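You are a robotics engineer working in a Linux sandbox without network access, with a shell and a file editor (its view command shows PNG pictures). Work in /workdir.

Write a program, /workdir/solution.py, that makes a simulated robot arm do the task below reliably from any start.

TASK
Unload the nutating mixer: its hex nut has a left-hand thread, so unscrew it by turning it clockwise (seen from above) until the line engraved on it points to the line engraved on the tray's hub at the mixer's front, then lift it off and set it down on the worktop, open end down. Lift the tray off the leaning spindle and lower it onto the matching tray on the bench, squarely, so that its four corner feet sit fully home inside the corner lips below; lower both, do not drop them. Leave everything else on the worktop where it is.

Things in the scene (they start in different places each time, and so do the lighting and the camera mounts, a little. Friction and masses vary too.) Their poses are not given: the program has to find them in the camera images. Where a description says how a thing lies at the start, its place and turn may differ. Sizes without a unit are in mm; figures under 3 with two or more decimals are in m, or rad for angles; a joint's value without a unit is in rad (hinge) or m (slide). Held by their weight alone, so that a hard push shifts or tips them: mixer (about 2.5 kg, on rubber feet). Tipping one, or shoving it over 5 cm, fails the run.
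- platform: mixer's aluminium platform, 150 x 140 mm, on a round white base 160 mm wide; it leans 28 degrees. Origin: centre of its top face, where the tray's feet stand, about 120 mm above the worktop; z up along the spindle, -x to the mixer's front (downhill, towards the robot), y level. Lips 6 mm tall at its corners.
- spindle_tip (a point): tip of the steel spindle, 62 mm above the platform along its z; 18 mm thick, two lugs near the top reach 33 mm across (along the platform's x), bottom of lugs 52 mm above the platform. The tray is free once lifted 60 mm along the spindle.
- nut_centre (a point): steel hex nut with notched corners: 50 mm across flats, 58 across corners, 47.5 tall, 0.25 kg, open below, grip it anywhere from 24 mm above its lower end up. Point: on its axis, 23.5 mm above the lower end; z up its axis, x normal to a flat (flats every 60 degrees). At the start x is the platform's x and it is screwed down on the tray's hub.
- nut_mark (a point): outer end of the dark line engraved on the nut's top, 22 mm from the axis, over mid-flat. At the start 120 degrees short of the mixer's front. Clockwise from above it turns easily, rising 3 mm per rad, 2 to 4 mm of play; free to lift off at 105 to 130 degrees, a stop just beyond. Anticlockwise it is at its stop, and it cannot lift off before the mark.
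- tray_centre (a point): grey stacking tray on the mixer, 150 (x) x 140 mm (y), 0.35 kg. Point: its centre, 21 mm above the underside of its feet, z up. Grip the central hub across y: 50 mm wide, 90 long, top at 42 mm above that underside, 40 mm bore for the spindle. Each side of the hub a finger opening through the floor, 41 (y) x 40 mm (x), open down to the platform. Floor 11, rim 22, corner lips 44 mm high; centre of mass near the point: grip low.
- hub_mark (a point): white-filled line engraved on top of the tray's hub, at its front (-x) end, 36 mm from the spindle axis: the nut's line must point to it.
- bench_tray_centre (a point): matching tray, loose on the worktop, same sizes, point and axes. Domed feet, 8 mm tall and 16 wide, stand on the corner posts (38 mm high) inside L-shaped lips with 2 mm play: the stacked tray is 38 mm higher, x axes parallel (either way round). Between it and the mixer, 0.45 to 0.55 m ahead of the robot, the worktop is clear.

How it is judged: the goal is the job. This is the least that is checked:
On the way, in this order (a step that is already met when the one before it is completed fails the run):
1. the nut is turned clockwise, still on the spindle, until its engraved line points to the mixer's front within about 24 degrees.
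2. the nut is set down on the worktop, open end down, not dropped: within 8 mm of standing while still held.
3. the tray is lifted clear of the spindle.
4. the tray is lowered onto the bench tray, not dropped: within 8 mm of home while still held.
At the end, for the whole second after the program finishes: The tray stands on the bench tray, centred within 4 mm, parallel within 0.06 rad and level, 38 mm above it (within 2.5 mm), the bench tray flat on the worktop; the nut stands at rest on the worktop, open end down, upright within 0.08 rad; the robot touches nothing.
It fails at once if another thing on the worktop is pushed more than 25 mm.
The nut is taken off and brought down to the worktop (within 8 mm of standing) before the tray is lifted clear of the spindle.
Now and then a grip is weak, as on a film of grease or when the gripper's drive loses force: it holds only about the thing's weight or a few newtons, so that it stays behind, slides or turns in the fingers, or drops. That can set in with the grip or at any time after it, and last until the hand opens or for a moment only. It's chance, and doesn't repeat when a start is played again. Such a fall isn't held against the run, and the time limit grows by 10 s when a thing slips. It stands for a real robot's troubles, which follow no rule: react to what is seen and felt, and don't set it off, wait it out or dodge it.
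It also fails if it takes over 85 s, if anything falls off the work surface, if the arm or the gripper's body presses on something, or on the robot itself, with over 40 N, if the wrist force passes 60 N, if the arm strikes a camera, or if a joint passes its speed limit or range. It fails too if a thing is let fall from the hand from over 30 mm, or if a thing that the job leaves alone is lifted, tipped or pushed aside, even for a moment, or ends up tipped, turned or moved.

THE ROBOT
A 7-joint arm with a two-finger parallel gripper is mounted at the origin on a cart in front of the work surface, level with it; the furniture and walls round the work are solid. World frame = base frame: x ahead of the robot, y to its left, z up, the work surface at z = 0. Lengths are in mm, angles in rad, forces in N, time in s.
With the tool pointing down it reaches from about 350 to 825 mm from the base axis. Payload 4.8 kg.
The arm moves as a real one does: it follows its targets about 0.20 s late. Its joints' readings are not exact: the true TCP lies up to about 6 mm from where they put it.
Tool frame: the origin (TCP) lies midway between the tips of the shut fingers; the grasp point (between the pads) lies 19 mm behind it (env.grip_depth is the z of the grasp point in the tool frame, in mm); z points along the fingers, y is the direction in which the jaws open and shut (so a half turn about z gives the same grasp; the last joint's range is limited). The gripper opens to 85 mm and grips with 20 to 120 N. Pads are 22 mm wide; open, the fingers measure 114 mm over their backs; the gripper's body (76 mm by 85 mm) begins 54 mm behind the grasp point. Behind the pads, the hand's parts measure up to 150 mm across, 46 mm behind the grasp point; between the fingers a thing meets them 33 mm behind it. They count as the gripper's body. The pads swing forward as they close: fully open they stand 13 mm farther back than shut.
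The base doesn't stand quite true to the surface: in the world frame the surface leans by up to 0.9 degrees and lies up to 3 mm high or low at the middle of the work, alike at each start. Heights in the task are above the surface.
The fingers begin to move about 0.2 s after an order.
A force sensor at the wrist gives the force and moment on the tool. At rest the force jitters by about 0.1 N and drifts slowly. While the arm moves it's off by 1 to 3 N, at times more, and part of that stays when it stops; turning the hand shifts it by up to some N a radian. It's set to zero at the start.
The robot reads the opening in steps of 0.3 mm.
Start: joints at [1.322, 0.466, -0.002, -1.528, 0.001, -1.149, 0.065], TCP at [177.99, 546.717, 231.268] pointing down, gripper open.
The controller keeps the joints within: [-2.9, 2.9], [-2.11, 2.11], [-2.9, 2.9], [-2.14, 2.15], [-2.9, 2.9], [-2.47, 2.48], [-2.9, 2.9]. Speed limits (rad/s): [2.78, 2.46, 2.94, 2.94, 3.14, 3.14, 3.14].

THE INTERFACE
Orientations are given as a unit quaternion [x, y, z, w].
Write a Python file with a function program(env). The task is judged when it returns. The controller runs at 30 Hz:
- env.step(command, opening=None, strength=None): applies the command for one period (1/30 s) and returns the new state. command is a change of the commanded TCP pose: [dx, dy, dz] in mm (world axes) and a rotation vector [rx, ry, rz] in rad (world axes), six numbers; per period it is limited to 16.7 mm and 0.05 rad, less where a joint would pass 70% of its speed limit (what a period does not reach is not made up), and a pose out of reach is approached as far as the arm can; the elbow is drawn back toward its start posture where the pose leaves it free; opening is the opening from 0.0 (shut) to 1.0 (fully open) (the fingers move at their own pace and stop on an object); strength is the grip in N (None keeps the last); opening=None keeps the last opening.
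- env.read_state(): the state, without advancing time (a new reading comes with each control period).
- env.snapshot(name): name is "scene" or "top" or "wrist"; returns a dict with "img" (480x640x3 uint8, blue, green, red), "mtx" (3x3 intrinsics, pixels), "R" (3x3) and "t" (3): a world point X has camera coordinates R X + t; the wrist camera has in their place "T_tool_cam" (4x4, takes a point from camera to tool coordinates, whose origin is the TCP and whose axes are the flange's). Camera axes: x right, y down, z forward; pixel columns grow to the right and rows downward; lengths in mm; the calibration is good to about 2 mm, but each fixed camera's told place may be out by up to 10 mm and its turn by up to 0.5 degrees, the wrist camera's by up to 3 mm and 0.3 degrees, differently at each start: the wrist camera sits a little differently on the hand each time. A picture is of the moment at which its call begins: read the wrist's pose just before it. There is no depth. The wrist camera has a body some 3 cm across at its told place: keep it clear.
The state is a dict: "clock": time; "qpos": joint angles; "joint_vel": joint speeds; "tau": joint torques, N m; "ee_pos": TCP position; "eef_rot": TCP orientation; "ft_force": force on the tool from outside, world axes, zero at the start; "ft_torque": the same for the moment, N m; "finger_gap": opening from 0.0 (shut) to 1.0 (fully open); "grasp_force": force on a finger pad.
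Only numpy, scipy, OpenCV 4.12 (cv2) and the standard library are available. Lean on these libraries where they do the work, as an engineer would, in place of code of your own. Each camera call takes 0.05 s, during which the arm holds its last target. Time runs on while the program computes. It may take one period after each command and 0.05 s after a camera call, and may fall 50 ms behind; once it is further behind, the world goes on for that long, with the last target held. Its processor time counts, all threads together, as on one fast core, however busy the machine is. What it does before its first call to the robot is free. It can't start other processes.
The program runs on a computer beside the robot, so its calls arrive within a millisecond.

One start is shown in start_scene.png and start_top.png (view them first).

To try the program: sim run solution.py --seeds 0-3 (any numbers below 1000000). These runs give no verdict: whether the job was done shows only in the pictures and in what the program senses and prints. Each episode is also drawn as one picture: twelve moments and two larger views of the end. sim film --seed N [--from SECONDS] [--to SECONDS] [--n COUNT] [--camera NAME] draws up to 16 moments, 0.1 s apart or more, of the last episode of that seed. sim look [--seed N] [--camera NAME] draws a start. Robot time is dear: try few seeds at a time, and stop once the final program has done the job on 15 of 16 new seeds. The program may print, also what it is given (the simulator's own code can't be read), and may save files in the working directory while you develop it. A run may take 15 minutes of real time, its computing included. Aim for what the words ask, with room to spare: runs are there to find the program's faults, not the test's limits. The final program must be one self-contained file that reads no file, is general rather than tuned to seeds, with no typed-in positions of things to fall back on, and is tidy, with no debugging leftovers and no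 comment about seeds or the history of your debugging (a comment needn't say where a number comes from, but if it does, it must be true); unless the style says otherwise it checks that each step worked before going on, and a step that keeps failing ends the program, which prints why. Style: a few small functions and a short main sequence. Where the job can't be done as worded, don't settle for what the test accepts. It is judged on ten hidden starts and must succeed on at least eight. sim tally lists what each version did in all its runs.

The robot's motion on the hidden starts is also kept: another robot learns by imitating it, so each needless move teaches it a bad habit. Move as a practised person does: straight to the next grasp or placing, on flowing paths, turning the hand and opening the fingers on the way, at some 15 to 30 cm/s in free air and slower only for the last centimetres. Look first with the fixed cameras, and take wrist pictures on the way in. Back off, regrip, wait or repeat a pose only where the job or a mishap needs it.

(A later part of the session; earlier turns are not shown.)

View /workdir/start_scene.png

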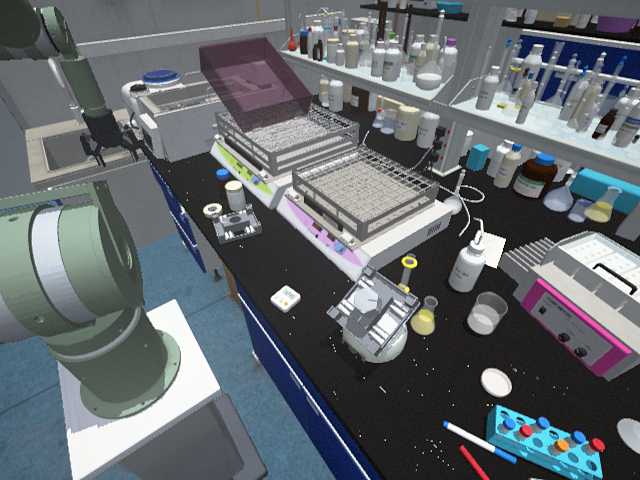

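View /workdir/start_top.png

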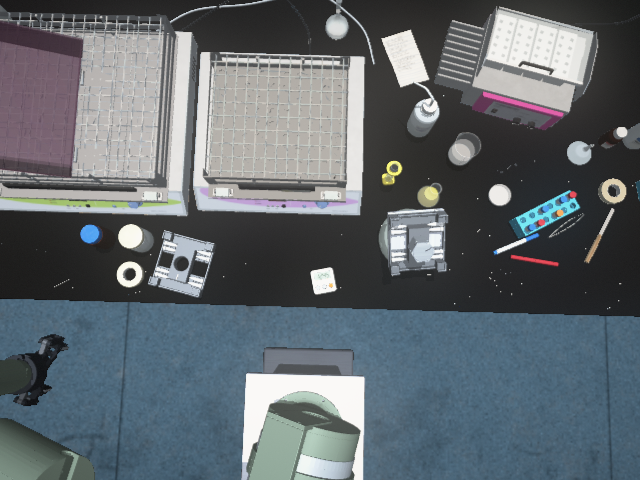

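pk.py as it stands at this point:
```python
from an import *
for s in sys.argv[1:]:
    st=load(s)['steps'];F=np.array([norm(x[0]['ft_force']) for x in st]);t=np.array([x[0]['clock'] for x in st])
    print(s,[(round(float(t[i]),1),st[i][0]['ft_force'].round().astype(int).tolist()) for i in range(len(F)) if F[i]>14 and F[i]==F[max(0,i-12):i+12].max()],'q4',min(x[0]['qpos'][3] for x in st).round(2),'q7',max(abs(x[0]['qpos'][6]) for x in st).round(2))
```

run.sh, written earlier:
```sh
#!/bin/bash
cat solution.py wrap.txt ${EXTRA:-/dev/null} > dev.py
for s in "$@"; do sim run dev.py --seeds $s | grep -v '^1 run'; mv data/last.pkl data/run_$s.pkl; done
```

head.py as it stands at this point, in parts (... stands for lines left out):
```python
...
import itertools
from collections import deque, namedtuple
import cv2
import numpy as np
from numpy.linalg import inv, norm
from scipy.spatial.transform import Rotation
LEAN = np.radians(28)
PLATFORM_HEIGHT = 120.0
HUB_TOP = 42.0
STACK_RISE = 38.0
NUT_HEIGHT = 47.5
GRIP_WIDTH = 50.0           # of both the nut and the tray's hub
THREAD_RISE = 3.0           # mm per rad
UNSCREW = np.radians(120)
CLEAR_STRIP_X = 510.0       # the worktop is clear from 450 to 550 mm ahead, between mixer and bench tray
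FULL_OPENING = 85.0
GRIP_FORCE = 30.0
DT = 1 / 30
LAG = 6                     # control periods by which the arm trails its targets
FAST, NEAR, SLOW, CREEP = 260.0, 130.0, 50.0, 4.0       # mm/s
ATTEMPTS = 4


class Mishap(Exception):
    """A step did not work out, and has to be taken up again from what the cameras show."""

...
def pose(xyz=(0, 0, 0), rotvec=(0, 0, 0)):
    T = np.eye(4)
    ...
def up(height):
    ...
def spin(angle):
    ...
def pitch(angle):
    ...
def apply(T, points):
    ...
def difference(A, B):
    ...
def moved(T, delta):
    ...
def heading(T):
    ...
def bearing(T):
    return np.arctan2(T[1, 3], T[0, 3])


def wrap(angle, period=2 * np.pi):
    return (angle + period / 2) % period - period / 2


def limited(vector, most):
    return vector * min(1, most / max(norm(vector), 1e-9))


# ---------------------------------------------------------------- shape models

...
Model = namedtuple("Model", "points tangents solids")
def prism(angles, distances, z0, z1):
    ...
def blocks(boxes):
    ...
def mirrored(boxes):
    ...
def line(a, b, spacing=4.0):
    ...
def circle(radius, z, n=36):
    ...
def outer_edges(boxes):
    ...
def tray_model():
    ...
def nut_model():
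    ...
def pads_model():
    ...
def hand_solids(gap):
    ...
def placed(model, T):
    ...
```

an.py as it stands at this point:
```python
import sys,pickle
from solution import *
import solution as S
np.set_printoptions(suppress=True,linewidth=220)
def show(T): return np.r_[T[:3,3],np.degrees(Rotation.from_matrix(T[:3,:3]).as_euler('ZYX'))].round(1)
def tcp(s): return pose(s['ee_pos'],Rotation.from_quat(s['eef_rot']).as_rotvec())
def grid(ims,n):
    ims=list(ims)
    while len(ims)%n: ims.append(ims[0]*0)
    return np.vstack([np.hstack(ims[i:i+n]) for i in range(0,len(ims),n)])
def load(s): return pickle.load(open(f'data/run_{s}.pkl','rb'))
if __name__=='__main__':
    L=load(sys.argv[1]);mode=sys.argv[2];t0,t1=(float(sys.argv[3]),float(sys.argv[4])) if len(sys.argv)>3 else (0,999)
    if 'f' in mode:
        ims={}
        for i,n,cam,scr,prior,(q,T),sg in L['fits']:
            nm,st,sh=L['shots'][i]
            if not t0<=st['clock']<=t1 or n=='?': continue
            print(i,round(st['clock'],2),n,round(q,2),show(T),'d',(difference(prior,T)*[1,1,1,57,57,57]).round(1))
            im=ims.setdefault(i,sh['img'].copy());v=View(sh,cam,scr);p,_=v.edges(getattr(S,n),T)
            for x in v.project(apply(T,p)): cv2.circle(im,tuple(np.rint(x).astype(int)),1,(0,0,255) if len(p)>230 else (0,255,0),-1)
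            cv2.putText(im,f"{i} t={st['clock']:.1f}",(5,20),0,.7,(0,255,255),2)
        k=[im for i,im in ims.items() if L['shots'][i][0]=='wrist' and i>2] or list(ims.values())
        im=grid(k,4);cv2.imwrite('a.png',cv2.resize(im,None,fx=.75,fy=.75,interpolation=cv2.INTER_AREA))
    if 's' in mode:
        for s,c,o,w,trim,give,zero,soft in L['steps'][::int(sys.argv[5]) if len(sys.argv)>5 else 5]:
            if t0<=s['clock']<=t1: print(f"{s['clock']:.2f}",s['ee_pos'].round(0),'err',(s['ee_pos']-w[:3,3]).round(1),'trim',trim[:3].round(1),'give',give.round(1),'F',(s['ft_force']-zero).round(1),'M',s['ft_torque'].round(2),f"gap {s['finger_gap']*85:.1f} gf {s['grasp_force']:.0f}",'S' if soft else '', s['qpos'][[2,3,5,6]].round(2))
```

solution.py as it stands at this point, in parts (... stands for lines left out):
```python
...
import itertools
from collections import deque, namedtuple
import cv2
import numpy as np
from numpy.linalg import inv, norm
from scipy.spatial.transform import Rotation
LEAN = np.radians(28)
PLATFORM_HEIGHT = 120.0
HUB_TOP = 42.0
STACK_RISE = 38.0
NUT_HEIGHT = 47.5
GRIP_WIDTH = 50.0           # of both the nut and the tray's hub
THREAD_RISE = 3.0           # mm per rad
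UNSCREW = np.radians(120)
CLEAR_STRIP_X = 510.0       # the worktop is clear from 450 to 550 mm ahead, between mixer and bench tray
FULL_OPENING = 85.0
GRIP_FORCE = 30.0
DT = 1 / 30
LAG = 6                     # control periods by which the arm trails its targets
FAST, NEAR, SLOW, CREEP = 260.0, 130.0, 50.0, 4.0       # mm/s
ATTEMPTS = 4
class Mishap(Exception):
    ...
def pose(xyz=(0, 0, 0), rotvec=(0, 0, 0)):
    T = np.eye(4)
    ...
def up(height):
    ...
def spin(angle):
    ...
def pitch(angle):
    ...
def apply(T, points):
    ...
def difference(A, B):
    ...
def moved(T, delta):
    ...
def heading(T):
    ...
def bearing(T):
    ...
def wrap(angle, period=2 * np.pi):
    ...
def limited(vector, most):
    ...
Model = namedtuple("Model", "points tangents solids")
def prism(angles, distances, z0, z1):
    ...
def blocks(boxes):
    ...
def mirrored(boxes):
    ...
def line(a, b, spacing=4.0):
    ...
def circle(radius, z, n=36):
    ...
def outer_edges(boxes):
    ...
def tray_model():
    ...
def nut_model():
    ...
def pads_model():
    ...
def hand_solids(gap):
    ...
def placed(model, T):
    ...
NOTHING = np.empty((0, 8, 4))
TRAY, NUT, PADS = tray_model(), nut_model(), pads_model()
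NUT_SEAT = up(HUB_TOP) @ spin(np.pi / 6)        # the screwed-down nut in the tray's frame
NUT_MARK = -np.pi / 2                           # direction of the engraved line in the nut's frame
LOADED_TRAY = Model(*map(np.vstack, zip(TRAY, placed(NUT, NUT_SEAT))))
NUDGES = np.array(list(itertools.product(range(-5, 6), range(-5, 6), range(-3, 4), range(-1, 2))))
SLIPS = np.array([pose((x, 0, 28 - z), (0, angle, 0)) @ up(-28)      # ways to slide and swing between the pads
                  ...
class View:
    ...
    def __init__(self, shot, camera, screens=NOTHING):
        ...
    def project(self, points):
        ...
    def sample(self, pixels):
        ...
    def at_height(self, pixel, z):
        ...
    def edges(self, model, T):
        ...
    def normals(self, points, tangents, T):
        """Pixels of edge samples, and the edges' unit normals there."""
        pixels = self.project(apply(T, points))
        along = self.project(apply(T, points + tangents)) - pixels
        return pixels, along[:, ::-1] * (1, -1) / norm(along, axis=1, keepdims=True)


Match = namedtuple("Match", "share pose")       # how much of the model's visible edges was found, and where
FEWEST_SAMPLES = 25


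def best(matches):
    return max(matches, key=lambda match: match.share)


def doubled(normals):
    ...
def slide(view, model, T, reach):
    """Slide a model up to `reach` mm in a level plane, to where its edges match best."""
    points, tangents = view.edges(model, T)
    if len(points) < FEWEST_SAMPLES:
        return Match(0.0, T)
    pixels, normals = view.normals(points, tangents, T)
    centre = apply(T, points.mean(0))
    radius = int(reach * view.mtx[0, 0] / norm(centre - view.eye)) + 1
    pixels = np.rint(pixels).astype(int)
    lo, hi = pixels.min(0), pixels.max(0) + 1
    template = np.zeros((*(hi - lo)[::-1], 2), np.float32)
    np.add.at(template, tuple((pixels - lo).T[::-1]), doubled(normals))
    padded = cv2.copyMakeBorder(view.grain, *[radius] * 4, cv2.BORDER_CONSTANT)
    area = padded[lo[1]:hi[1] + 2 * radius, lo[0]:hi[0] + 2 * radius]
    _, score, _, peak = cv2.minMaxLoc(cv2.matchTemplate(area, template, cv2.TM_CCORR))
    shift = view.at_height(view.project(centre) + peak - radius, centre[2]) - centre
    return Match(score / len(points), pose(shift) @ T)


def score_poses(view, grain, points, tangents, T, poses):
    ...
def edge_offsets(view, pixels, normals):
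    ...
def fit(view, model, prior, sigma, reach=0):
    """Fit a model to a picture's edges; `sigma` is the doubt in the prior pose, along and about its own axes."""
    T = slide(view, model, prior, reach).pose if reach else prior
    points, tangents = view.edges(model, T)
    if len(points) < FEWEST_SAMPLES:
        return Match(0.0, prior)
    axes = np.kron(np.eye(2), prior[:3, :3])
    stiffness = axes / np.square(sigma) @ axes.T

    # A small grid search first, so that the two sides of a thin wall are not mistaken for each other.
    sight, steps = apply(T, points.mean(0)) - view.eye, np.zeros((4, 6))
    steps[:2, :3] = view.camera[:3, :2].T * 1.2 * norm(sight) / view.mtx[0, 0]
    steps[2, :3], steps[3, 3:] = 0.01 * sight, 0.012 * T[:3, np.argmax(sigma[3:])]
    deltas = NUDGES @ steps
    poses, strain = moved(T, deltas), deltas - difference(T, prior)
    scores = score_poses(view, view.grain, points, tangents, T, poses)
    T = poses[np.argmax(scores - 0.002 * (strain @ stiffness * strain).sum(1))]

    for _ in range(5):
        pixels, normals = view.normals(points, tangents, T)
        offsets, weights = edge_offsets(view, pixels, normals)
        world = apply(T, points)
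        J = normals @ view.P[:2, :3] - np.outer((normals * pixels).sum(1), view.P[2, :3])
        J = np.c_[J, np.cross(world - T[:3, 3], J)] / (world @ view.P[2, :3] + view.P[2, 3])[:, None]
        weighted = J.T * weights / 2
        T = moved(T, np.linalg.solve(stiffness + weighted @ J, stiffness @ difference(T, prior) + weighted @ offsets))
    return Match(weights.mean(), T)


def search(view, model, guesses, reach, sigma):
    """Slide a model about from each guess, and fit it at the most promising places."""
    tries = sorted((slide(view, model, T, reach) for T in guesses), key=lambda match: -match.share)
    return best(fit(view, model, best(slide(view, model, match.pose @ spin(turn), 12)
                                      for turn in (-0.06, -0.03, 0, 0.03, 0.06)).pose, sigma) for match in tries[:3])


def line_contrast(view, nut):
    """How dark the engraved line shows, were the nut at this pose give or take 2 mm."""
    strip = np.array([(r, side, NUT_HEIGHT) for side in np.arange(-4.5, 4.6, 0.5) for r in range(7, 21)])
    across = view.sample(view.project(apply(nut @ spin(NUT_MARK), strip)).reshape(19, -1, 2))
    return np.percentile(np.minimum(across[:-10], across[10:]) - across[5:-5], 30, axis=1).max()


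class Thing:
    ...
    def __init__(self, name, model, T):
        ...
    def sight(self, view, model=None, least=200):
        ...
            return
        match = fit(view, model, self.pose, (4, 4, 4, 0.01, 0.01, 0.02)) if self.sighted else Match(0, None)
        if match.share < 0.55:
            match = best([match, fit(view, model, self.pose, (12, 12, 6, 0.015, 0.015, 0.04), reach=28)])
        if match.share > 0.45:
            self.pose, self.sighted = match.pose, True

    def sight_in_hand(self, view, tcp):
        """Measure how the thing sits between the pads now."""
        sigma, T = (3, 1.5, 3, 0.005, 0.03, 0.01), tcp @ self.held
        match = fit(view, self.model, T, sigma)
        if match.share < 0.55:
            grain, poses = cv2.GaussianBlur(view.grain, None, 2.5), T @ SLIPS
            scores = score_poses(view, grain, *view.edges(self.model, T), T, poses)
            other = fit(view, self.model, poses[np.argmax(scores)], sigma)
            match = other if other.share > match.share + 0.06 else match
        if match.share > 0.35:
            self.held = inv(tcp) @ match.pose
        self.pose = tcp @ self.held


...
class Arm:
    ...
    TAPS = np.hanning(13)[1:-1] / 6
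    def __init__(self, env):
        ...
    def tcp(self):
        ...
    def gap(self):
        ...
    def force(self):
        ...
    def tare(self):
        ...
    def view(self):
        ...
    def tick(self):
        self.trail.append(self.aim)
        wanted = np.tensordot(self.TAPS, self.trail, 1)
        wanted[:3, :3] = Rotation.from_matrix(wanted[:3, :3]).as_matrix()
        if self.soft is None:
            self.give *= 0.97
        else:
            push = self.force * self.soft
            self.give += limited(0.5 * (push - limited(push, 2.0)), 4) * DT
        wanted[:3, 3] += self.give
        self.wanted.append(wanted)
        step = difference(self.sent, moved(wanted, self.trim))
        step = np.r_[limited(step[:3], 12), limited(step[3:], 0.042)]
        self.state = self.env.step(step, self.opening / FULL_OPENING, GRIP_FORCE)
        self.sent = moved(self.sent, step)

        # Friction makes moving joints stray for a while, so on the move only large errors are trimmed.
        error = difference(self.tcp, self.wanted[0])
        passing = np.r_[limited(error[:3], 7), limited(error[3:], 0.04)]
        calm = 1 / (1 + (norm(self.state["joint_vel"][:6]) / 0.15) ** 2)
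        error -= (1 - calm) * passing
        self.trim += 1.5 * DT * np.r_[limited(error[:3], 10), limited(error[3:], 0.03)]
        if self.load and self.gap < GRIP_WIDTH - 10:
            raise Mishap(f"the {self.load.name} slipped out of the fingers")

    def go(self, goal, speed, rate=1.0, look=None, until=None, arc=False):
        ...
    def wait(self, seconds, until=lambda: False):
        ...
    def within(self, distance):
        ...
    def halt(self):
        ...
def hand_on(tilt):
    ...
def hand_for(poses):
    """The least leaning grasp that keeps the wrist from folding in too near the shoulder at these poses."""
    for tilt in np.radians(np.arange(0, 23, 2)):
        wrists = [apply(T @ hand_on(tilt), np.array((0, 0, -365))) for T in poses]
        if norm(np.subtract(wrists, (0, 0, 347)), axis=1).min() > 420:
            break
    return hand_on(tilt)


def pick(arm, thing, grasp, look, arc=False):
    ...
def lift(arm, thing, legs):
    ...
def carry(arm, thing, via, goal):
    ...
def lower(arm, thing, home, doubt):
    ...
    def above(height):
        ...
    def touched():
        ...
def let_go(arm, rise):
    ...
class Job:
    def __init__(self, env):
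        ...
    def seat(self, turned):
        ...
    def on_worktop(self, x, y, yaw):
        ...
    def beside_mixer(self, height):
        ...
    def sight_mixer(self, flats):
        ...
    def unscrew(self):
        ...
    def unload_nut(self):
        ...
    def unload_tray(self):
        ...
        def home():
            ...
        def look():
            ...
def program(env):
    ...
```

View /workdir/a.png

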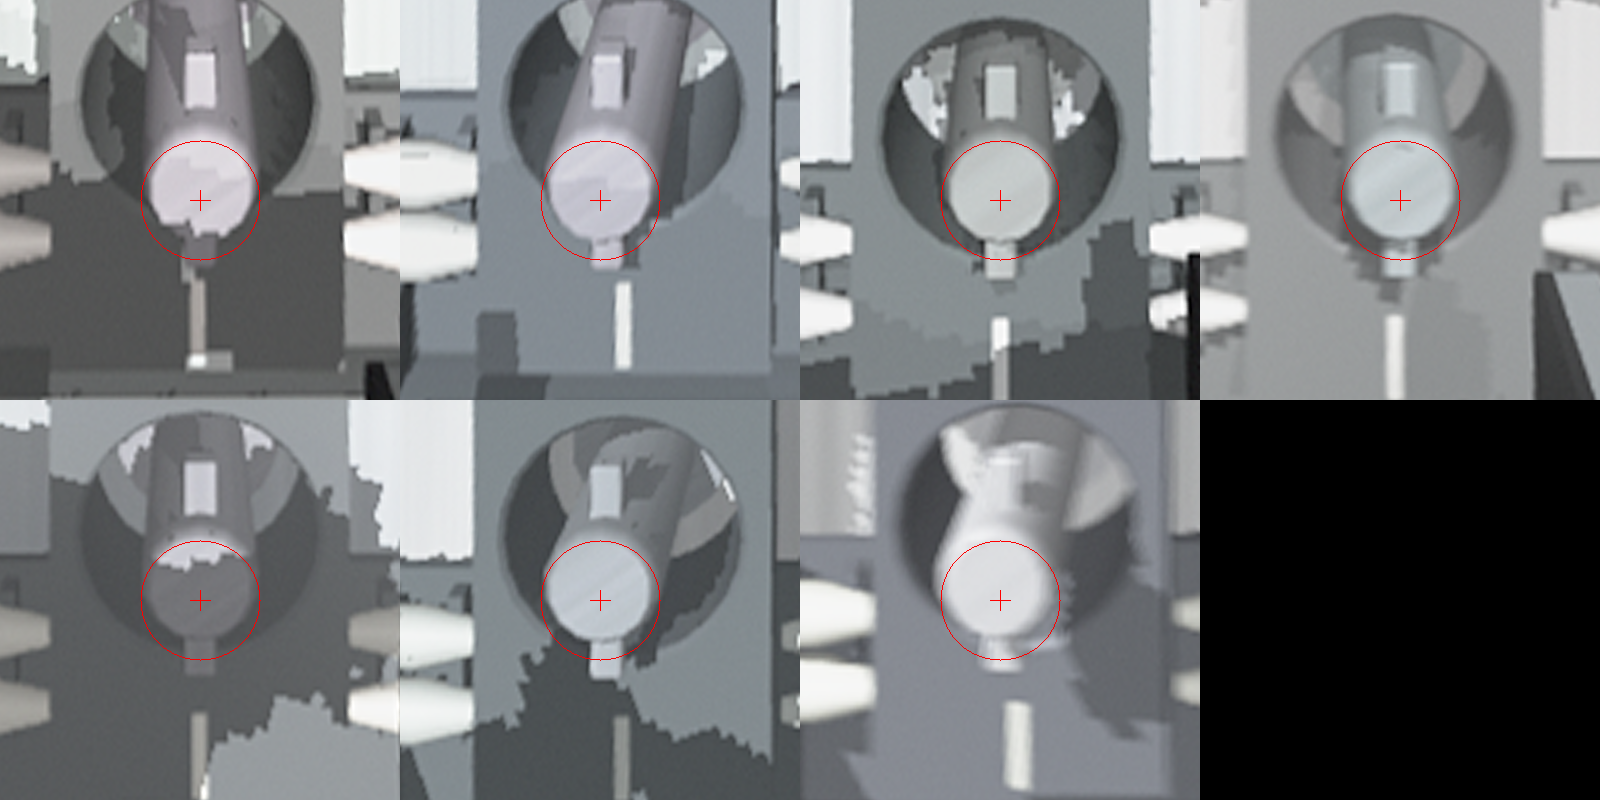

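```bash
cd /workdir; python3 - <<'E'
s=open('tail.py').read()
def cut(a,b,new):
    global s
    i=s.index(a);j=s.index(b,i) if b else len(s);s=s[:i]+new+s[j:]
s=s.replace('''Match = namedtuple("Match", "share pose")       # how much of the model's visible edges was found, and where''','''# A pose, the share of the model's visible edge samples that was found there, and their number.
Match = namedtuple("Match", "pose share found", defaults=(0.0, 0.0))''')
s=s.replace("Match(0.0, T)","Match(T)").replace("Match(0.0, prior)","Match(prior)").replace("Match(score / len(points), pose(shift) @ T)","Match(pose(shift) @ T, score / len(points), score)").replace("Match(weights.mean(), T)","Match(T, weights.mean(), weights.sum())")
s=s.replace("return max(matches, key=lambda match: match.share)","return max(matches, key=merit)").replace("def best(","def merit(match):\n    return match.share * match.found\n\n\ndef best(")
cut("def search(","def line_contrast",'''def search(view, model, guesses, reach, sigma):
    """Slide a model about from each guess, and fit it at the most promising places; best match first."""
    matches = []
    for rough in sorted((slide(view, model, T, reach) for T in guesses), key=merit)[-4:]:
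        close = best(slide(view, model, rough.pose @ spin(turn), 12) for turn in (-0.06, -0.03, 0, 0.03, 0.06))
        matches.append(fit(view, model, fit(view, model, close.pose, sigma).pose, sigma))
    return sorted(matches, key=merit, reverse=True)


''')
cut("def line_contrast","    def sight_in_hand",'''def marked(view, nut):
    """The nut's pose with its sides told apart by the engraved line, or None if no line shows."""
    strip = np.array([(r, side, NUT_HEIGHT) for side in np.arange(-4.5, 4.6, 0.5) for r in range(7, 21)])
    poses, contrasts = [nut @ spin(k * np.pi / 3) for k in range(6)], []
    for T in poses:
        across = view.sample(view.project(apply(T @ spin(NUT_MARK), strip)).reshape(19, -1, 2))
        contrasts.append(np.percentile(np.minimum(across[:-10], across[10:]) - across[5:-5], 30, axis=1).max())
    return poses[np.argmax(contrasts)] if max(contrasts) > 0.9 else None


class Thing:
    """A model with the latest estimate of its pose and, while it is gripped, of its pose in the hand."""

    def __init__(self, name, model, T):
        self.name, self.model, self.pose, self.held = name, model, T, None
        self.evidence = 0               # edge samples behind the estimate, from wrist pictures

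    def sight(self, view, reach=28, model=None):
        """Correct the pose from a wrist picture. A partial view may only nudge what a fuller one showed."""
        model = model or self.model
        match = fit(view, model, self.pose, (3, 3, 3, 0.01, 0.01, 0.02)) if self.evidence else Match(self.pose)
        if match.share > 0.5 and match.found > 30 and norm((match.pose - self.pose)[:3, 3]) < 3:
            self.pose, self.evidence = match.pose, max(self.evidence, match.found)
            return
        match = best([match, fit(view, model, self.pose, (12, 12, 6, 0.015, 0.015, 0.04), reach)])
        if match.share > 0.33 and match.found > max(0.08 * len(model.points), 0.8 * self.evidence):
            self.pose, self.evidence = match.pose, match.found

''')
s=s.replace("""            self.give += limited(0.5 * (push - limited(push, 2.0)), 4) * DT""","""            self.give += np.clip(0.5 * (push - limited(push, 2.0)), -4, (4, 4, 7)) * DT""")
s=s.replace("""(norm(self.state["joint_vel"][:6]) / 0.15) ** 2)
        error -= (1 - calm) * passing
""","""(norm(self.state["joint_vel"]) / 0.07) ** 2)
        error -= (1 - calm) * passing
        error[2] *= self.soft is None       # near contact, height is left to the sense of touch
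""")
s=s.replace("np.arange(0, 23, 2)","np.arange(0, 25, 2)").replace("> 420:","> 425:")
cut("def pick(",None,'''def pick(arm, thing, grasp, look):
    """Come down on a thing, correcting its pose on the way in, and grip it."""
    arm.opening, thing.evidence = OPEN, 0
    arm.go(thing.pose @ up(HOVER) @ grasp, FAST, arc=True)
    arm.go(lambda: thing.pose @ up(45) @ grasp, NEAR, look=look)
    look()
    if not thing.evidence:
        arm.wait(0.6)
        look()
    if not thing.evidence:
        raise Mishap(f"the wrist camera does not see the {thing.name}")
    arm.tare()
    for height, speed in ((15, NEAR), (0, SLOW)):
        if arm.go(thing.pose @ up(height) @ grasp, speed, until=lambda: norm(arm.force) > 12):
            raise Mishap(f"the fingers touched something on their way to the {thing.name}")
    if not arm.wait(2.5, lambda: arm.within(2.5)):
        raise Mishap(f"the arm does not reach the {thing.name}")
    arm.tare()
    arm.opening, arm.soft = 0, np.ones(3)
    arm.wait(0.8, lambda: arm.state["grasp_force"] > 0.5 * GRIP_FORCE and arm.gap < GRIP_WIDTH + 2)
    if abs(arm.gap - GRIP_WIDTH) > 4:
        raise Mishap(f"the fingers closed to {arm.gap:.0f} mm on the {thing.name}")
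    arm.load, thing.held = thing, inv(arm.tcp) @ thing.pose
    thing.held[1, 3] = 0


def lift(arm, thing, legs, rise):
    """Ease the gripped thing up along (offset, speed) legs, see that it comes along, and lift it to `rise`.

    If it snags or slips it is put back.
    """
    start, hand, before = thing.pose, arm.aim, thing.held
    axis, pull = start[:3, 2], deque([0], 3)

    def snagged():
        pull.append(-arm.force @ axis)
        return min(pull) > 14

    trouble = "snagged"
    if not any(arm.go(pose(start[:3, :3] @ offset) @ hand, speed, until=snagged) for offset, speed in legs):
        arm.view()
        slip = difference(before, thing.held)
        trouble = "slipped as it was lifted" if norm(slip[:3]) > 4 or norm(slip[3:]) > 0.1 else None
    if trouble:
        arm.halt()
        arm.go(start @ up(2) @ inv(thing.held), 20, until=lambda: arm.force @ axis > 4)
        arm.wait(0.4, lambda: arm.force @ axis > 4)
        raise Mishap(f"the {thing.name} {trouble}")
    arm.go(pose(axis * (rise - legs[-1][0][2])) @ arm.aim, NEAR)
    arm.soft = None


def carry(arm, thing, via, goal):
    """Take the gripped thing to a pose, by way of another's place if one is given, turning it as it goes."""
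    here = arm.aim @ thing.held
    if via is not None:
        way = moved(here, 0.55 * difference(here, goal))
        way[:3, 3] = via[:3, 3]
        arm.go(way @ inv(thing.held), FAST, rate=1.1)
    arm.go(goal @ inv(thing.held), FAST, rate=1.1)


def lower(arm, thing, home, doubt):
    """Lower the gripped thing until it touches; returns how far above the pose `home` that was.

    The arm is stiff and answers late, so it creeps over the last `doubt` mm.
    """
    arm.tare()
    arm.soft = np.array((1, 1, 0))
    legs = ((doubt + 7, 35), (doubt, 12), (-8, CREEP))
    if not any(arm.go(home @ up(height) @ inv(thing.held), speed, until=lambda: arm.force[2] > 5)
               for height, speed in legs):
        raise Mishap(f"the {thing.name} met nothing where it should stand")
    arm.halt()
    arm.soft, thing.pose = None, arm.tcp @ thing.held
    return (inv(home) @ thing.pose)[2, 3]


def let_go(arm, thing, rise):
    """Open the fingers and draw them back along the thing's axis."""
    arm.opening, arm.load, arm.soft = OPEN, None, None
    arm.wait(0.8, lambda: arm.gap > GRIP_WIDTH + 2)
    arm.go(pose(thing.pose[:3, 2] * rise) @ arm.aim, NEAR)


def recover(arm, thing, find):
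    """After a mishap, open the hand and find the thing again: from close by, or else from overhead."""
    arm.halt()
    if arm.load:
        thing.pose = arm.tcp @ thing.held
    let_go(arm, thing, max(0, HOVER - (inv(thing.pose) @ arm.aim)[2, 3]))
    arm.wait(0.6)
    if find(arm.view()):
        return
    x, y, z = thing.pose[:3, 3]
    arm.go(pose((max(x - 20, 430), y, max(z + 110, 230))) @ hand_on(0), FAST)
    arm.wait(0.6)
    if not find(arm.view()):
        raise Mishap(f"the {thing.name} is not to be seen standing anywhere near where it was lost")


def persist(arm, thing, step, find):
    """Do a step of the job, taking it up again after a mishap."""
    for attempts_left in reversed(range(ATTEMPTS)):
        try:
            return step()
        except Mishap as mishap:
            print(f"{arm.state['clock']:.1f} s: {mishap}")
            if attempts_left:
                recover(arm, thing, find)
    raise Mishap(f"the {thing.name} could not be unloaded in {ATTEMPTS} attempts")


# ---------------------------------------------------------------- the job

def survey(env):
    """Poses of the tray on the mixer and of the bench tray, from the top camera."""
    shot = env.snapshot("top")
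    top = View(shot, inv(np.r_[np.c_[shot["R"], shot["t"]], [(0, 0, 0, 1)]]))
    sigma, stand = (10, 10, 0.1, 0.001, 0.001, 0.1), up(PLATFORM_HEIGHT) @ pitch(-LEAN)
    guesses = [pose((530, y, 0)) @ spin(yaw) for y in (-230, 230) for yaw in np.radians(np.arange(-36, 37, 6))]
    mixer = search(top, placed(LOADED_TRAY, stand), guesses, 210, sigma)[0]
    bench = search(top, TRAY, [T for T in guesses if T[1, 3] * mixer.pose[1, 3] < 0], 210, sigma)[0]
    if min(mixer.share, bench.share) < 0.4:
        raise Mishap("the top camera does not show both the mixer and the bench tray")
    return mixer.pose @ stand, bench.pose


class Job:
    def __init__(self, env):
        self.platform, bench = survey(env)
        self.arm = Arm(env)
        self.tray, self.bench = Thing("tray", TRAY, self.platform), Thing("bench tray", TRAY, bench)
        self.turned, self.proud = 0.0, 0.0      # how far the nut is unscrewed, and sits above its thread
        self.nut = Thing("nut", NUT, self.seat(0))
        self.side = np.sign(bench[1, 3] - self.platform[1, 3])

    def seat(self, turned):
        return self.platform @ NUT_SEAT @ up(THREAD_RISE * turned + self.proud) @ spin(-turned)

    def on_spindle(self, T):
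        x, y, z = (inv(self.platform) @ T)[:3, 3]
        return np.hypot(x, y) < 15 and -10 < z < 70

    def on_worktop(self, x, y, yaw):
        """A pose on the worktop, whose plane is known from the mixer standing on it."""
        ground = self.platform @ pitch(LEAN) @ up(-PLATFORM_HEIGHT)
        local = apply(inv(ground), np.array((x, y, ground[2, 3])))
        return ground @ pose((*local[:2], 0)) @ spin(yaw - heading(ground))

    def beside_mixer(self, height):
        """Level with a point above the platform, but clear of its side that faces the bench tray."""
        return self.platform @ pose((10, 155 * self.side, height)) @ pitch(0.7 * LEAN)

    def sight_mixer(self, flats):
        self.tray.sight(self.arm.view(), model=LOADED_TRAY)
        if not self.bench.evidence:     # the top camera is out by about as much at the bench tray
            self.bench.pose = pose((self.tray.pose - self.platform)[:3, 3]) @ self.bench.pose
        self.platform = self.tray.pose
        self.nut.pose, self.nut.evidence = self.seat(self.turned) @ flats, self.tray.evidence

    def unscrew(self):
        arm, nut, bench = self.arm, self.nut, self.bench
        # Of the three pairs of flats, take the one that has the hand facing away from the robot in mid-turn.
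        outward = bearing(self.platform) - heading(self.platform)
        flats = spin(np.pi / 3 * round((outward + (UNSCREW + self.turned) / 2 - np.pi / 6) / (np.pi / 3)))
        grasp = hand_for([self.seat(angle) @ flats for angle in (self.turned, UNSCREW)])
        nut.pose, self.tray.evidence, arm.opening = self.seat(self.turned) @ flats, 0, OPEN
        if bearing(arm.tcp) > bearing(bench.pose) > bearing(nut.pose):     # the way leads over the bench tray
            arm.go(nut.pose @ up(HOVER) @ grasp, FAST, arc=True, until=lambda: bearing(arm.tcp) < bearing(bench.pose))
            bench.sight(arm.view())
        pick(arm, nut, grasp, lambda: self.sight_mixer(flats))

        # Riding a little high in the thread's play keeps the nut from being pressed on the hub.
        for angle in np.linspace(self.turned, UNSCREW, 13)[1:]:
            arm.go(self.seat(angle) @ flats @ up(0.7) @ grasp, SLOW, rate=0.85)
        arm.wait(0.25)
        seen = marked(arm.view(), nut.pose)
        nut.pose = self.seat(UNSCREW) @ flats
        if arm.gap > GRIP_WIDTH + 3 or seen is not None and abs(heading(inv(self.seat(UNSCREW)) @ seen)) > 0.3:
            raise Mishap("the nut did not turn to the mark")
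        lift(arm, nut, [((0, 0, 25), 40)], 42)

    def unload_nut(self):
        arm, nut = self.arm, self.nut
        via = None
        if self.on_spindle(nut.pose):
            self.unscrew()
            via = self.beside_mixer(80)
        else:
            nut.pose = facing(nut.pose, bearing(nut.pose), np.pi / 3)
            pick(arm, nut, hand_for([nut.pose]), lambda: nut.sight(arm.view(), reach=10))
            lift(arm, nut, [((0, 0, 25), 40)], 45)
        spot = self.on_worktop(CLEAR_STRIP_X, self.platform[1, 3] + 205 * self.side, heading(self.platform))
        carry(arm, nut, via, spot @ up(50))
        arm.go(lambda: spot @ up(20) @ inv(nut.held), 80, look=arm.view)
        arm.view()
        height = lower(arm, nut, spot, doubt=5)
        let_go(arm, nut, 55)
        standing = fit(arm.view(), NUT, spot @ up(height), (3, 3, 3, 0.03, 0.03, 0.05), reach=5)
        print("nut", round(height, 1), round(standing.share, 2), difference(spot, standing.pose).round(2))
        if standing.share < 0.3 or lean_between(spot, standing.pose) > 0.15:
            raise Mishap("the nut is not standing where it was put")

    def stack(self, via):
        """Bring the gripped tray over the bench tray and seat it; returns whether it went fully home."""
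        arm, tray, bench = self.arm, self.tray, self.bench

        def above_home(x, z):
            return bench.pose @ pose((x, 0, STACK_RISE + z))

        def look():
            bench.sight(arm.view(), reach=16)

        # Coming in from the robot's side lets the camera see the bench tray past the one in the hand.
        carry(arm, tray, via, above_home(-40, 60))
        bench.evidence = min(bench.evidence, 90)
        arm.go(lambda: above_home(-18, 28) @ inv(tray.held), 80, look=look)
        arm.go(lambda: above_home(0, 13) @ inv(tray.held), SLOW, look=look)
        look()
        if not bench.evidence:
            print("the wrist camera does not see the bench tray; going by the top camera")
        height = lower(arm, tray, above_home(0, 0), doubt=3.5)
        print("tray", round(height, 1), difference(above_home(0, 0), tray.pose).round(2))
        return height < 3

    def unload_tray(self):
        arm, tray, bench = self.arm, self.tray, self.bench
        on_mixer = self.on_spindle(tray.pose)
        grasp = hand_for([tray.pose @ up(height) for height in (0, 75)])
        if on_mixer and arm.aim[2, 3] < tray.pose[2, 3]:
            arm.go(self.beside_mixer(HOVER) @ grasp, FAST)
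        pick(arm, tray, grasp, lambda: tray.sight(arm.view()))
        # Freed of the nut the tray rests against its downhill lips: centre its bore before it meets the lugs.
        lift(arm, tray, [((2, 0, 3), 20), ((2, 0, 18), 35), ((2, 0, 42), 80)], 78)
        if not self.stack(self.beside_mixer(75) if on_mixer else None):
            print("the tray landed on the lips")
            arm.go(up(20) @ arm.aim, SLOW)
            self.stack(None)
        let_go(arm, tray, 70)
        arm.wait(1.0, lambda: arm.within(5))
        home = bench.pose @ up(STACK_RISE)
        end = fit(arm.view(), TRAY, home, (5, 5, 5, 0.03, 0.03, 0.03), reach=10)
        x, y, z = (inv(home) @ end.pose)[:3, 3]
        print("end", round(end.share, 2), difference(home, end.pose).round(3))
        if end.share < 0.33 or np.hypot(x, y) > 6 or abs(z) > 2.5 or lean_between(home, end.pose) > 0.032:
            raise Mishap("the tray does not sit home on the bench tray")

    def find_nut(self, view):
        nut, sigma = self.nut, (5, 5, 3, 0.02, 0.02, 0.1)
        turns = np.radians(np.arange(0, 60, 10))
        self.proud = 0.0
        for match in search(view, NUT, [self.seat(a) @ up(h) for a in turns for h in (0, 8, 16)], 10, sigma):
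            seen = marked(view, match.pose)
            if match.share > 0.35 and seen is not None and self.on_spindle(seen):
                self.turned = np.clip(wrap(-heading(inv(self.seat(0)) @ seen) - 1) + 1, 0, UNSCREW + 0.2)
                height = (inv(self.seat(self.turned)) @ seen)[2, 3]
                nut.pose, self.proud = seen, height if height > 5 else 0.0
                return True
        x, y = nut.pose[:2, 3]
        guesses = [self.on_worktop(x + dx, y + dy, a) for dx in (-70, 0, 70) for dy in (-70, 0, 70, 140 * self.side)
                   for a in turns]
        for match in search(view, NUT, guesses, 50, sigma):
            if match.share > 0.45 and marked(view, match.pose) is not None:
                nut.pose = match.pose
                return True
        return False

    def find_tray(self, view):
        tray, (x, y) = self.tray, self.tray.pose[:2, 3]
        leans = [pose(rotvec=r) for r in ((0, 0, 0), (0.2, 0, 0), (-0.2, 0, 0), (0, 0.2, 0), (0, -0.2, 0))]
        guesses = [self.on_worktop(x, y, heading(tray.pose) + turn) @ up(height) @ lean
                   for turn in (-0.24, -0.12, 0, 0.12, 0.24) for height in (0, 22, 44) for lean in leans]
        for match in search(view, TRAY, guesses + [self.platform], 90, (10, 10, 10, 0.1, 0.1, 0.1)):
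            if match.share > 0.45 and match.found > 150 and norm((match.pose - self.bench.pose)[:3, 3]) > 25:
                tray.pose, self.bench.evidence = match.pose, 0
                return True
        return False


def program(env):
    try:
        job = Job(env)
        persist(job.arm, job.nut, job.unload_nut, job.find_nut)
        persist(job.arm, job.tray, job.unload_tray, job.find_tray)
    except Mishap as mishap:
        print(f"stopped: {mishap}")
    else:
        print("the nut stands on the worktop and the tray is stacked")
''')
open('tail.py','w').write(s)
h=open('head.py').read()
h=h.replace("50.0, 4.0       #","50.0, 2.5       #").replace("GRIP_FORCE = 30.0","OPEN = 70.0                 # opening with which the fingers pass the nut and fit the tray's finger openings\nGRIP_FORCE = 20.0           # light, so that a thing slides in the fingers before a contact force grows large\nHOVER = 85.0").replace("UNSCREW = np.radians(120)","UNSCREW = np.radians(119)")
h=h.replace("def limited(",'''def facing(T, yaw, period):
    """The same pose of a thing that repeats every `period` about z, with its x axis nearest to a heading."""
    return T @ spin(period * round((yaw - heading(T)) / period))


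def lean_between(A, B):
    return norm(np.cross(A[:3, 2], B[:3, 2]))


def limited(''')
open('head.py','w').write(h)
s=open('an.py').read().replace("(q,T),sg in L['fits']:","m,sg in L['fits']:\n            T,q,c=m").replace("round(q,2),show","round(q,2),round(c),show");open('an.py','w').write(s)
s=open('pk.py').read()+"    gf=np.array([x[0]['grasp_force'] for x in st]);g=np.array([x[0]['finger_gap']*85 for x in st]);k=abs(g-49.5)<1.5;print('   gf',np.percentile(gf[k],[0,3,50,100]).round(),'gap',np.unique(g[k].round(1)))\n";open('pk.py','w').write(s)
E
./run.sh 9 6 0; python3 pk.py 9 6 0
```

```text
seed 9: ran (28.97 s, 0.44 s of it while the program computed)
  peaks (forces smoothed over 0.04 s; joint_speed as a share of its limit): {'wrist_N': 26.69, 'joint_speed': 0.4}
  printed:
    nut 0.7 0.71 [ 1.03  0.06  1.43 -0.    0.01  0.  ]
    tray 0.5 [ 0.24 -0.3   0.48 -0.   -0.    0.  ]
    end 0.54 [ 0.41   0.213  0.209 -0.007  0.001 -0.   ]
    the nut stands on the worktop and the tray is stacked
seed 9 drawn, picture: /workdir/pics/film_29_9.png
seed 6: ran (25.37 s, 0.25 s of it while the program computed)
  peaks (forces smoothed over 0.04 s; joint_speed as a share of its limit): {'wrist_N': 38.23, 'joint_speed': 0.38}
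  printed:
    nut 0.3 0.48 [0.96 0.49 0.55 0.01 0.01 0.01]
    tray -0.1 [-1.82  0.49 -0.07  0.    0.    0.  ]
    end 0.69 [-0.968  0.767 -0.24   0.003  0.001  0.001]
    the nut stands on the worktop and the tray is stacked
seed 6 drawn, picture: /workdir/pics/film_30_6.png
seed 0: ran (25.99 s, 0.24 s of it while the program computed)
  peaks (forces smoothed over 0.04 s; joint_speed as a share of its limit): {'wrist_N': 30.16, 'joint_speed': 0.52}
  printed:
    nut 0.2 0.63 [ 0.72  0.38  0.55  0.01  0.   -0.  ]
    tray -0.2 [-1.11  0.13 -0.2   0.    0.   -0.  ]
    end 0.53 [-0.936  0.674 -0.045  0.003  0.004  0.002]
    the nut stands on the worktop and the tray is stacked
seed 0 drawn, picture: /workdir/pics/film_31_0.png
9 [(10.8, [-20, -6, 21])] q4 -1.92 q7 1.82
   gf [22. 22. 24. 27.] gap [49.5]
6 [(4.2, [16, 0, 36])] q4 -2.12 q7 0.98
   gf [23. 23. 26. 29.] gap [49.5]
0 [(3.8, [9, -6, 40]), (12.9, [-2, 1, 15]), (23.7, [-4, 2, 14])] q4 -2.09 q7 1.52
   gf [15. 22. 22. 24.] gap [49.5 49.8]
```

```bash
cd /workdir; python3 an.py 0 s 3.1 4.6 1|cut -c1-165; ./run.sh 100 101 102 103 104 105 | grep -v drawn; python3 pk.py 100 101 102 103 104 105
```

```text
3.11 [464. 228. 166.] err [-0.5  1.9  0.2] trim [-1.2  2.1 -0.2] give [0. 0. 0.] F [0.9 1.4 0.1] M [0.09 0.3  0.  ] gap 69.9 gf 0  [-0.47 -2.07 -0.47 -0.06]
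3.14 [465. 227. 165.] err [-0.3  2.   0.3] trim [-1.2  2.1 -0.2] give [0. 0. 0.] F [0.2 0.3 0.1] M [ 0.08  0.3  -0.  ] gap 69.9 gf 0  [-0.47 -2.07 -0.46 -0.07]
3.17 [465. 227. 163.] err [-0.2  2.1  0.4] trim [-1.2  2.1 -0.2] give [0. 0. 0.] F [ 0.1  0.5 -0.1] M [0.1  0.29 0.01] gap 69.9 gf 0  [-0.47 -2.07 -0.46 -0.07]
3.21 [466. 227. 162.] err [-0.4  2.2  0.6] trim [-1.2  2.1 -0.2] give [0. 0. 0.] F [-0.   0.3  0.1] M [0.1  0.31 0.01] gap 69.9 gf 0  [-0.47 -2.07 -0.46 -0.07]
3.24 [466. 227. 161.] err [-0.7  2.2  0.8] trim [-1.2  2.1 -0.2] give [0. 0. 0.] F [0.2 0.5 0.6] M [0.09 0.3  0.  ] gap 69.9 gf 0  [-0.47 -2.07 -0.45 -0.07]
3.27 [467. 227. 160.] err [-1.   2.2  0.9] trim [-1.2  2.  -0.2] give [0. 0. 0.] F [0.2 0.8 0.6] M [0.11 0.31 0.  ] gap 69.9 gf 0  [-0.47 -2.07 -0.45 -0.07]
3.31 [467. 227. 159.] err [-1.2  2.2  1.1] trim [-1.2  2.  -0.2] give [0. 0. 0.] F [0.3 0.4 0.1] M [ 0.11  0.32 -0.01] gap 69.9 gf 0  [-0.47 -2.07 -0.45 -0.07]
3.34 [467. 226. 159.] err [-1.4  2.1  1.1] trim [-1.1  2.  -0.3] give [0. 0. 0.] F [-0.   0.5  0.3] M [ 0.11  0.31 -0.  ] gap 69.9 gf 0  [-0.47 -2.07 -0.44 -0.07]
3.38 [467. 226. 158.] err [-1.4  1.8  1.1] trim [-1.1  2.  -0.3] give [0. 0. 0.] F [-0.4  0.4  0.3] M [ 0.1   0.3  -0.01] gap 69.9 gf 0  [-0.48 -2.07 -0.44 -0.07]
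3.41 [467. 226. 158.] err [-1.4  1.5  1. ] trim [-1.1  1.9 -0.3] give [0. 0. 0.] F [-0.6  0.5  0.5] M [ 0.1   0.32 -0.  ] gap 69.9 gf 0  [-0.48 -2.07 -0.44 -0.07]
3.44 [467. 225. 158.] err [-1.4  1.1  0.9] trim [-1.1  1.9 -0.3] give [0. 0. 0.] F [0.4 0.3 0.1] M [0.1  0.31 0.  ] gap 69.9 gf 0 S [-0.48 -2.07 -0.44 -0.08]
3.48 [467. 225. 158.] err [-1.3  0.7  0.7] trim [-1.   1.9 -0.3] give [0. 0. 0.] F [0.4 0.4 0.1] M [0.11 0.31 0.  ] gap 69.9 gf 0 S [-0.48 -2.07 -0.44 -0.08]
3.51 [467. 224. 158.] err [-1.3  0.3  0.6] trim [-1.   1.9 -0.3] give [0. 0. 0.] F [ 0.5  0.7 -0.2] M [0.12 0.32 0.  ] gap 69.9 gf 0 S [-0.48 -2.07 -0.44 -0.08]
3.54 [467. 224. 158.] err [-1.2 -0.2  0.5] trim [-1.   1.8 -0.3] give [0. 0. 0.] F [ 0.4  0.4 -0.4] M [ 0.12  0.32 -0.  ] gap 69.9 gf 0 S [-0.48 -2.07 -0.44 -0.08]
3.58 [468. 223. 157.] err [-1.1 -0.7  0.4] trim [-1.   1.9 -0.3] give [0. 0. 0.] F [ 0.3  0.4 -0.1] M [0.11 0.32 0.  ] gap 69.9 gf 0 S [-0.48 -2.07 -0.44 -0.08]
3.61 [467. 223. 157.] err [-1.2 -1.2  0.3] trim [-0.9  1.9 -0.3] give [0. 0. 0.] F [ 0.2  0.4 -0.6] M [0.1  0.31 0.  ] gap 69.9 gf 0 S [-0.48 -2.07 -0.44 -0.08]
3.64 [467. 223. 157.] err [-1.3 -1.5  0.1] trim [-0.9  1.9 -0.3] give [0. 0. 0.] F [ 0.5 -0.1 -0.8] M [0.09 0.31 0.  ] gap 66.6 gf 0 S [-0.48 -2.07 -0.44 -0.08]
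3.67 [467. 223. 157.] err [-1.4 -1.7 -0.1] trim [-0.9  1.9 -0.3] give [0. 0. 0.] F [ 0.4  0.3 -0.4] M [0.1  0.32 0.  ] gap 61.9 gf 0 S [-0.48 -2.07 -0.44 -0.08]
3.71 [467. 222. 157.] err [-1.7 -1.7 -0.3] trim [-0.8  2.  -0.3] give [0. 0. 0.] F [ 0.5  0.  -0.5] M [0.09 0.3  0.  ] gap 57.2 gf 0 S [-0.49 -2.07 -0.44 -0.09]
3.74 [467. 222. 157.] err [-1.7 -1.7 -0.4] trim [-0.8  2.  -0.3] give [0. 0. 0.] F [ 8.3 -5.4 33.1] M [-1.68 -4.28 -0.27] gap 52.2 gf 12 S [-0.49 -2.07 -0.44 -0.09]
3.77 [467. 222. 157.] err [-1.2 -1.7  0. ] trim [-0.8  2.  -0.3] give [ 0.1 -0.1  0.2] F [ 9.7 -5.9 40.7] M [-2.05 -5.3  -0.33] gap 49.8 gf 15 S [-0.49 -2.07 -0.44 -
3.81 [468. 222. 157.] err [-0.8 -1.8  0.4] trim [-0.7  2.1 -0.3] give [ 0.3 -0.2  0.5] F [ 6.9 -3.3 11.2] M [-0.76 -1.7  -0.2 ] gap 49.5 gf 19 S [-0.49 -2.07 -0.44 -
3.84 [468. 222. 157.] err [-0.7 -1.9  0.4] trim [-0.7  2.1 -0.3] give [ 0.4 -0.2  0.6] F [ 7.1 -2.8 13.5] M [-0.7  -1.89 -0.09] gap 49.5 gf 20 S [-0.49 -2.07 -0.44 -
3.88 [468. 222. 157.] err [-0.8 -1.8  0.4] trim [-0.7  2.2 -0.3] give [ 0.5 -0.3  0.8] F [ 8.2 -3.3 19.4] M [-0.97 -2.66 -0.1 ] gap 49.5 gf 20 S [-0.49 -2.07 -0.44 -
3.91 [468. 222. 157.] err [-0.8 -1.8  0.4] trim [-0.7  2.2 -0.3] give [ 0.6 -0.3  1.1] F [ 8.3 -3.3 19. ] M [-1.03 -2.67 -0.13] gap 49.5 gf 20 S [-0.49 -2.07 -0.44 -
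3.94 [468. 222. 157.] err [-0.8 -1.8  0.4] trim [-0.7  2.2 -0.3] give [ 0.7 -0.4  1.3] F [ 7.6 -3.6 15.6] M [-1.01 -2.28 -0.13] gap 49.5 gf 20 S [-0.49 -2.07 -0.44 -
3.98 [468. 222. 157.] err [-0.9 -1.7  0.2] trim [-0.6  2.3 -0.3] give [ 0.8 -0.4  1.5] F [ 8.  -3.7 12.9] M [-0.9  -2.05 -0.09] gap 49.5 gf 20 S [-0.5  -2.07 -0.44 -
4.01 [468. 222. 158.] err [-1.1 -1.5  0. ] trim [-0.6  2.3 -0.3] give [ 0.9 -0.5  1.7] F [ 8.5 -2.7  9.8] M [-0.74 -1.92 -0.05] gap 49.5 gf 20 S [-0.5  -2.07 -0.44 -
4.04 [468. 222. 158.] err [-1.3 -1.5 -0.1] trim [-0.6  2.3 -0.3] give [ 1.1 -0.5  1.8] F [ 9.2 -2.3  5.9] M [-0.56 -1.69 -0.01] gap 49.5 gf 21 S [-0.5  -2.07 -0.44 -
4.08 [468. 223. 158.] err [-1.4 -1.4 -0.2] trim [-0.6  2.4 -0.3] give [ 1.2 -0.5  1.9] F [ 9.9 -1.5  2. ] M [-0.27 -1.47  0.08] gap 49.5 gf 21 S [-0.5  -2.06 -0.44 -
4.11 [468. 223. 158.] err [-1.6 -1.3 -0.3] trim [-0.6  2.4 -0.3] give [ 1.3 -0.6  2. ] F [ 9.6 -1.2 -0.4] M [-0.14 -1.19  0.11] gap 49.5 gf 22 S [-0.5  -2.06 -0.44 -
4.14 [468. 223. 158.] err [-1.8 -1.2 -0.5] trim [-0.6  2.4 -0.3] give [ 1.5 -0.6  1.9] F [ 9.3 -2.3 -0.9] M [-0.19 -1.18  0.07] gap 49.5 gf 22 S [-0.51 -2.06 -0.44 -
4.17 [468. 223. 158.] err [-1.8 -1.1 -0.6] trim [-0.6  2.4 -0.3] give [ 1.6 -0.6  1.9] F [ 8.7 -1.7 -0.7] M [-0.16 -1.06  0.07] gap 49.5 gf 22 S [-0.51 -2.06 -0.44 -
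4.21 [468. 223. 158.] err [-1.9 -1.1 -0.6] trim [-0.6  2.4 -0.3] give [ 1.7 -0.6  1.9] F [ 8.5 -1.2 -0.9] M [-0.12 -0.89  0.07] gap 49.5 gf 22 S [-0.51 -2.06 -0.44 -
4.24 [468. 223. 159.] err [-1.9 -1.1 -0.7] trim [-0.6  2.4 -0.3] give [ 1.8 -0.6  1.9] F [ 6.8 -1.2 -2. ] M [-0.01 -0.48  0.07] gap 49.5 gf 22 S [-0.52 -2.06 -0.44 -
4.28 [468. 223. 159.] err [-2.  -1.2 -0.8] trim [-0.6  2.4 -0.3] give [ 1.9 -0.7  1.9] F [ 6.  -0.8 -3.3] M [ 0.05 -0.23  0.07] gap 49.5 gf 22 S [-0.52 -2.05 -0.44 -
4.31 [467. 222. 159.] err [-2.1 -1.3 -0.9] trim [-0.6  2.4 -0.3] give [ 1.9 -0.7  1.9] F [ 5.1 -0.4 -4.2] M [ 0.06 -0.14  0.06] gap 49.5 gf 22 S [-0.53 -2.05 -0.44 -
4.34 [467. 222. 159.] err [-2.2 -1.4 -1.1] trim [-0.6  2.4 -0.3] give [ 2.  -0.7  1.8] F [ 3.8 -0.4 -3.5] M [ 0.09 -0.1   0.08] gap 49.5 gf 22 S [-0.54 -2.05 -0.44  
4.38 [467. 222. 159.] err [-2.4 -1.5 -1.2] trim [-0.6  2.4 -0.3] give [ 2.  -0.7  1.8] F [ 3.3  0.6 -2.4] M [ 0.13 -0.06  0.08] gap 49.5 gf 22 S [-0.54 -2.05 -0.44  
4.41 [467. 222. 159.] err [-2.5 -1.5 -1.3] trim [-0.6  2.4 -0.3] give [ 2.1 -0.7  1.7] F [ 2.8  1.  -2.1] M [0.16 0.01 0.09] gap 49.5 gf 22 S [-0.55 -2.04 -0.44  0.0
4.44 [467. 222. 159.] err [-2.6 -1.6 -1.4] trim [-0.6  2.4 -0.3] give [ 2.1 -0.7  1.7] F [ 2.9 -0.2 -2.1] M [0.14 0.11 0.05] gap 49.5 gf 22 S [-0.55 -2.04 -0.44  0.0
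4.47 [467. 222. 159.] err [-2.6 -1.5 -1.4] trim [-0.6  2.4 -0.3] give [ 2.1 -0.7  1.7] F [ 2.5  1.1 -2.8] M [0.18 0.26 0.05] gap 49.5 gf 22 S [-0.56 -2.04 -0.43  0.0
4.51 [467. 222. 159.] err [-2.6 -1.4 -1.5] trim [-0.6  2.4 -0.3] give [ 2.1 -0.7  1.7] F [ 2.1  0.1 -2.7] M [0.17 0.33 0.05] gap 49.5 gf 22 S [-0.56 -2.04 -0.43  0.0
4.54 [467. 222. 159.] err [-2.7 -1.4 -1.6] trim [-0.6  2.4 -0.3] give [ 2.2 -0.7  1.7] F [ 2.1  0.7 -2.7] M [0.17 0.34 0.02] gap 49.5 gf 22 S [-0.57 -2.04 -0.43  0.1
4.58 [467. 222. 159.] err [-2.8 -1.5 -1.6] trim [-0.6  2.4 -0.3] give [ 2.2 -0.7  1.7] F [ 1.7  0.3 -3.2] M [0.16 0.38 0.02] gap 49.5 gf 22 S [-0.57 -2.03 -0.43  0.1
seed 100: ran (25.74 s, 0.28 s of it while the program computed)
  peaks (forces smoothed over 0.04 s; joint_speed as a share of its limit): {'wrist_N': 27.96, 'joint_speed': 0.61}
  printed:
    nut 0.9 0.53 [0.85 0.63 2.54 0.01 0.01 0.01]
    tray 1.5 [-1.39 -0.1   1.55  0.    0.   -0.  ]
    end 0.64 [-1.562  1.869  1.724  0.019  0.002 -0.003]
    the nut stands on the worktop and the tray is stacked
seed 101: ran (27.93 s, 0.23 s of it while the program computed)
  peaks (forces smoothed over 0.04 s; joint_speed as a share of its limit): {'wrist_N': 29.81, 'joint_speed': 0.38}
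  printed:
    nut 2.0 0.46 [ 0.6   0.35  2.1   0.    0.   -0.01]
    tray 0.2 [-0.94 -0.65  0.19 -0.    0.    0.  ]
    end 0.62 [-0.871 -0.282  0.2   -0.003  0.002 -0.001]
    the nut stands on the worktop and the tray is stacked
seed 102: ran (26.0 s, 0.17 s of it while the program computed)
  peaks (forces smoothed over 0.04 s; joint_speed as a share of its limit): {'wrist_N': 14.63, 'joint_speed': 0.47}
  printed:
    nut 0.2 0.74 [ 0.25 -0.06  0.33  0.01  0.01  0.  ]
    tray -0.3 [-0.99  0.36 -0.27  0.    0.   -0.  ]
    end 0.62 [-0.367  0.284 -0.016  0.002  0.003  0.001]
    the nut stands on the worktop and the tray is stacked
seed 103: ran (28.8 s, 0.33 s of it while the program computed)
  peaks (forces smoothed over 0.04 s; joint_speed as a share of its limit): {'wrist_N': 23.19, 'joint_speed': 0.46}
  printed:
    nut 0.2 0.72 [ 0.35  0.24  0.41 -0.    0.01 -0.  ]
    tray -0.1 [ 0.58  0.24 -0.1   0.   -0.    0.  ]
    end 0.66 [ 0.039  0.626 -0.214  0.004  0.006 -0.   ]
    the nut stands on the worktop and the tray is stacked
seed 104: ran (25.96 s, 0.17 s of it while the program computed)
  peaks (forces smoothed over 0.04 s; joint_speed as a share of its limit): {'wrist_N': 22.41, 'joint_speed': 0.47}
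  printed:
    nut 0.2 0.73 [ 0.44  0.01  0.63  0.    0.01 -0.  ]
    tray 0.0 [-1.45  0.49  0.05  0.    0.   -0.  ]
    end 0.62 [-1.153  0.473  0.026  0.006  0.002  0.   ]
    the nut stands on the worktop and the tray is stacked
seed 105: ran (25.02 s, 0.21 s of it while the program computed)
  peaks (forces smoothed over 0.04 s; joint_speed as a share of its limit): {'wrist_N': 20.43, 'joint_speed': 0.47}
  printed:
    nut 1.7 0.69 [ 0.11  0.18  1.    0.01  0.   -0.  ]
    tray 0.1 [-1.59  0.68  0.09  0.    0.   -0.  ]
    end 0.68 [-1.193  0.704  0.534  0.004  0.004  0.002]
    the nut stands on the worktop and the tray is stacked
100 [(4.1, [7, 15, 22]), (5.5, [-10, 12, 25]), (23.5, [-2, 4, 13])] q4 -2.12 q7 1.68
   gf [19. 21. 24. 27.] gap [49.5]
101 [(6.3, [5, 1, 23]), (9.1, [-11, 6, 28])] q4 -2.03 q7 0.98
   gf [20. 21. 22. 35.] gap [49.5 49.8]
102 [(23.8, [-3, 4, 16])] q4 -2.09 q7 1.15
   gf [23. 23. 24. 25.] gap [49.5]
103 [(20.5, [4, 0, 23])] q4 -2.12 q7 2.18
   gf [10. 11. 23. 28.] gap [49.5]
104 [(3.6, [10, -5, 28]), (12.9, [-5, 2, 21]), (23.7, [-4, 3, 17])] q4 -2.06 q7 1.47
   gf [21. 22. 22. 25.] gap [49.5]
105 [(3.6, [3, -3, 21]), (22.8, [-3, 5, 24])] q4 -2.11 q7 1.2
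   gf [21. 22. 22. 27.] gap [49.5]
```

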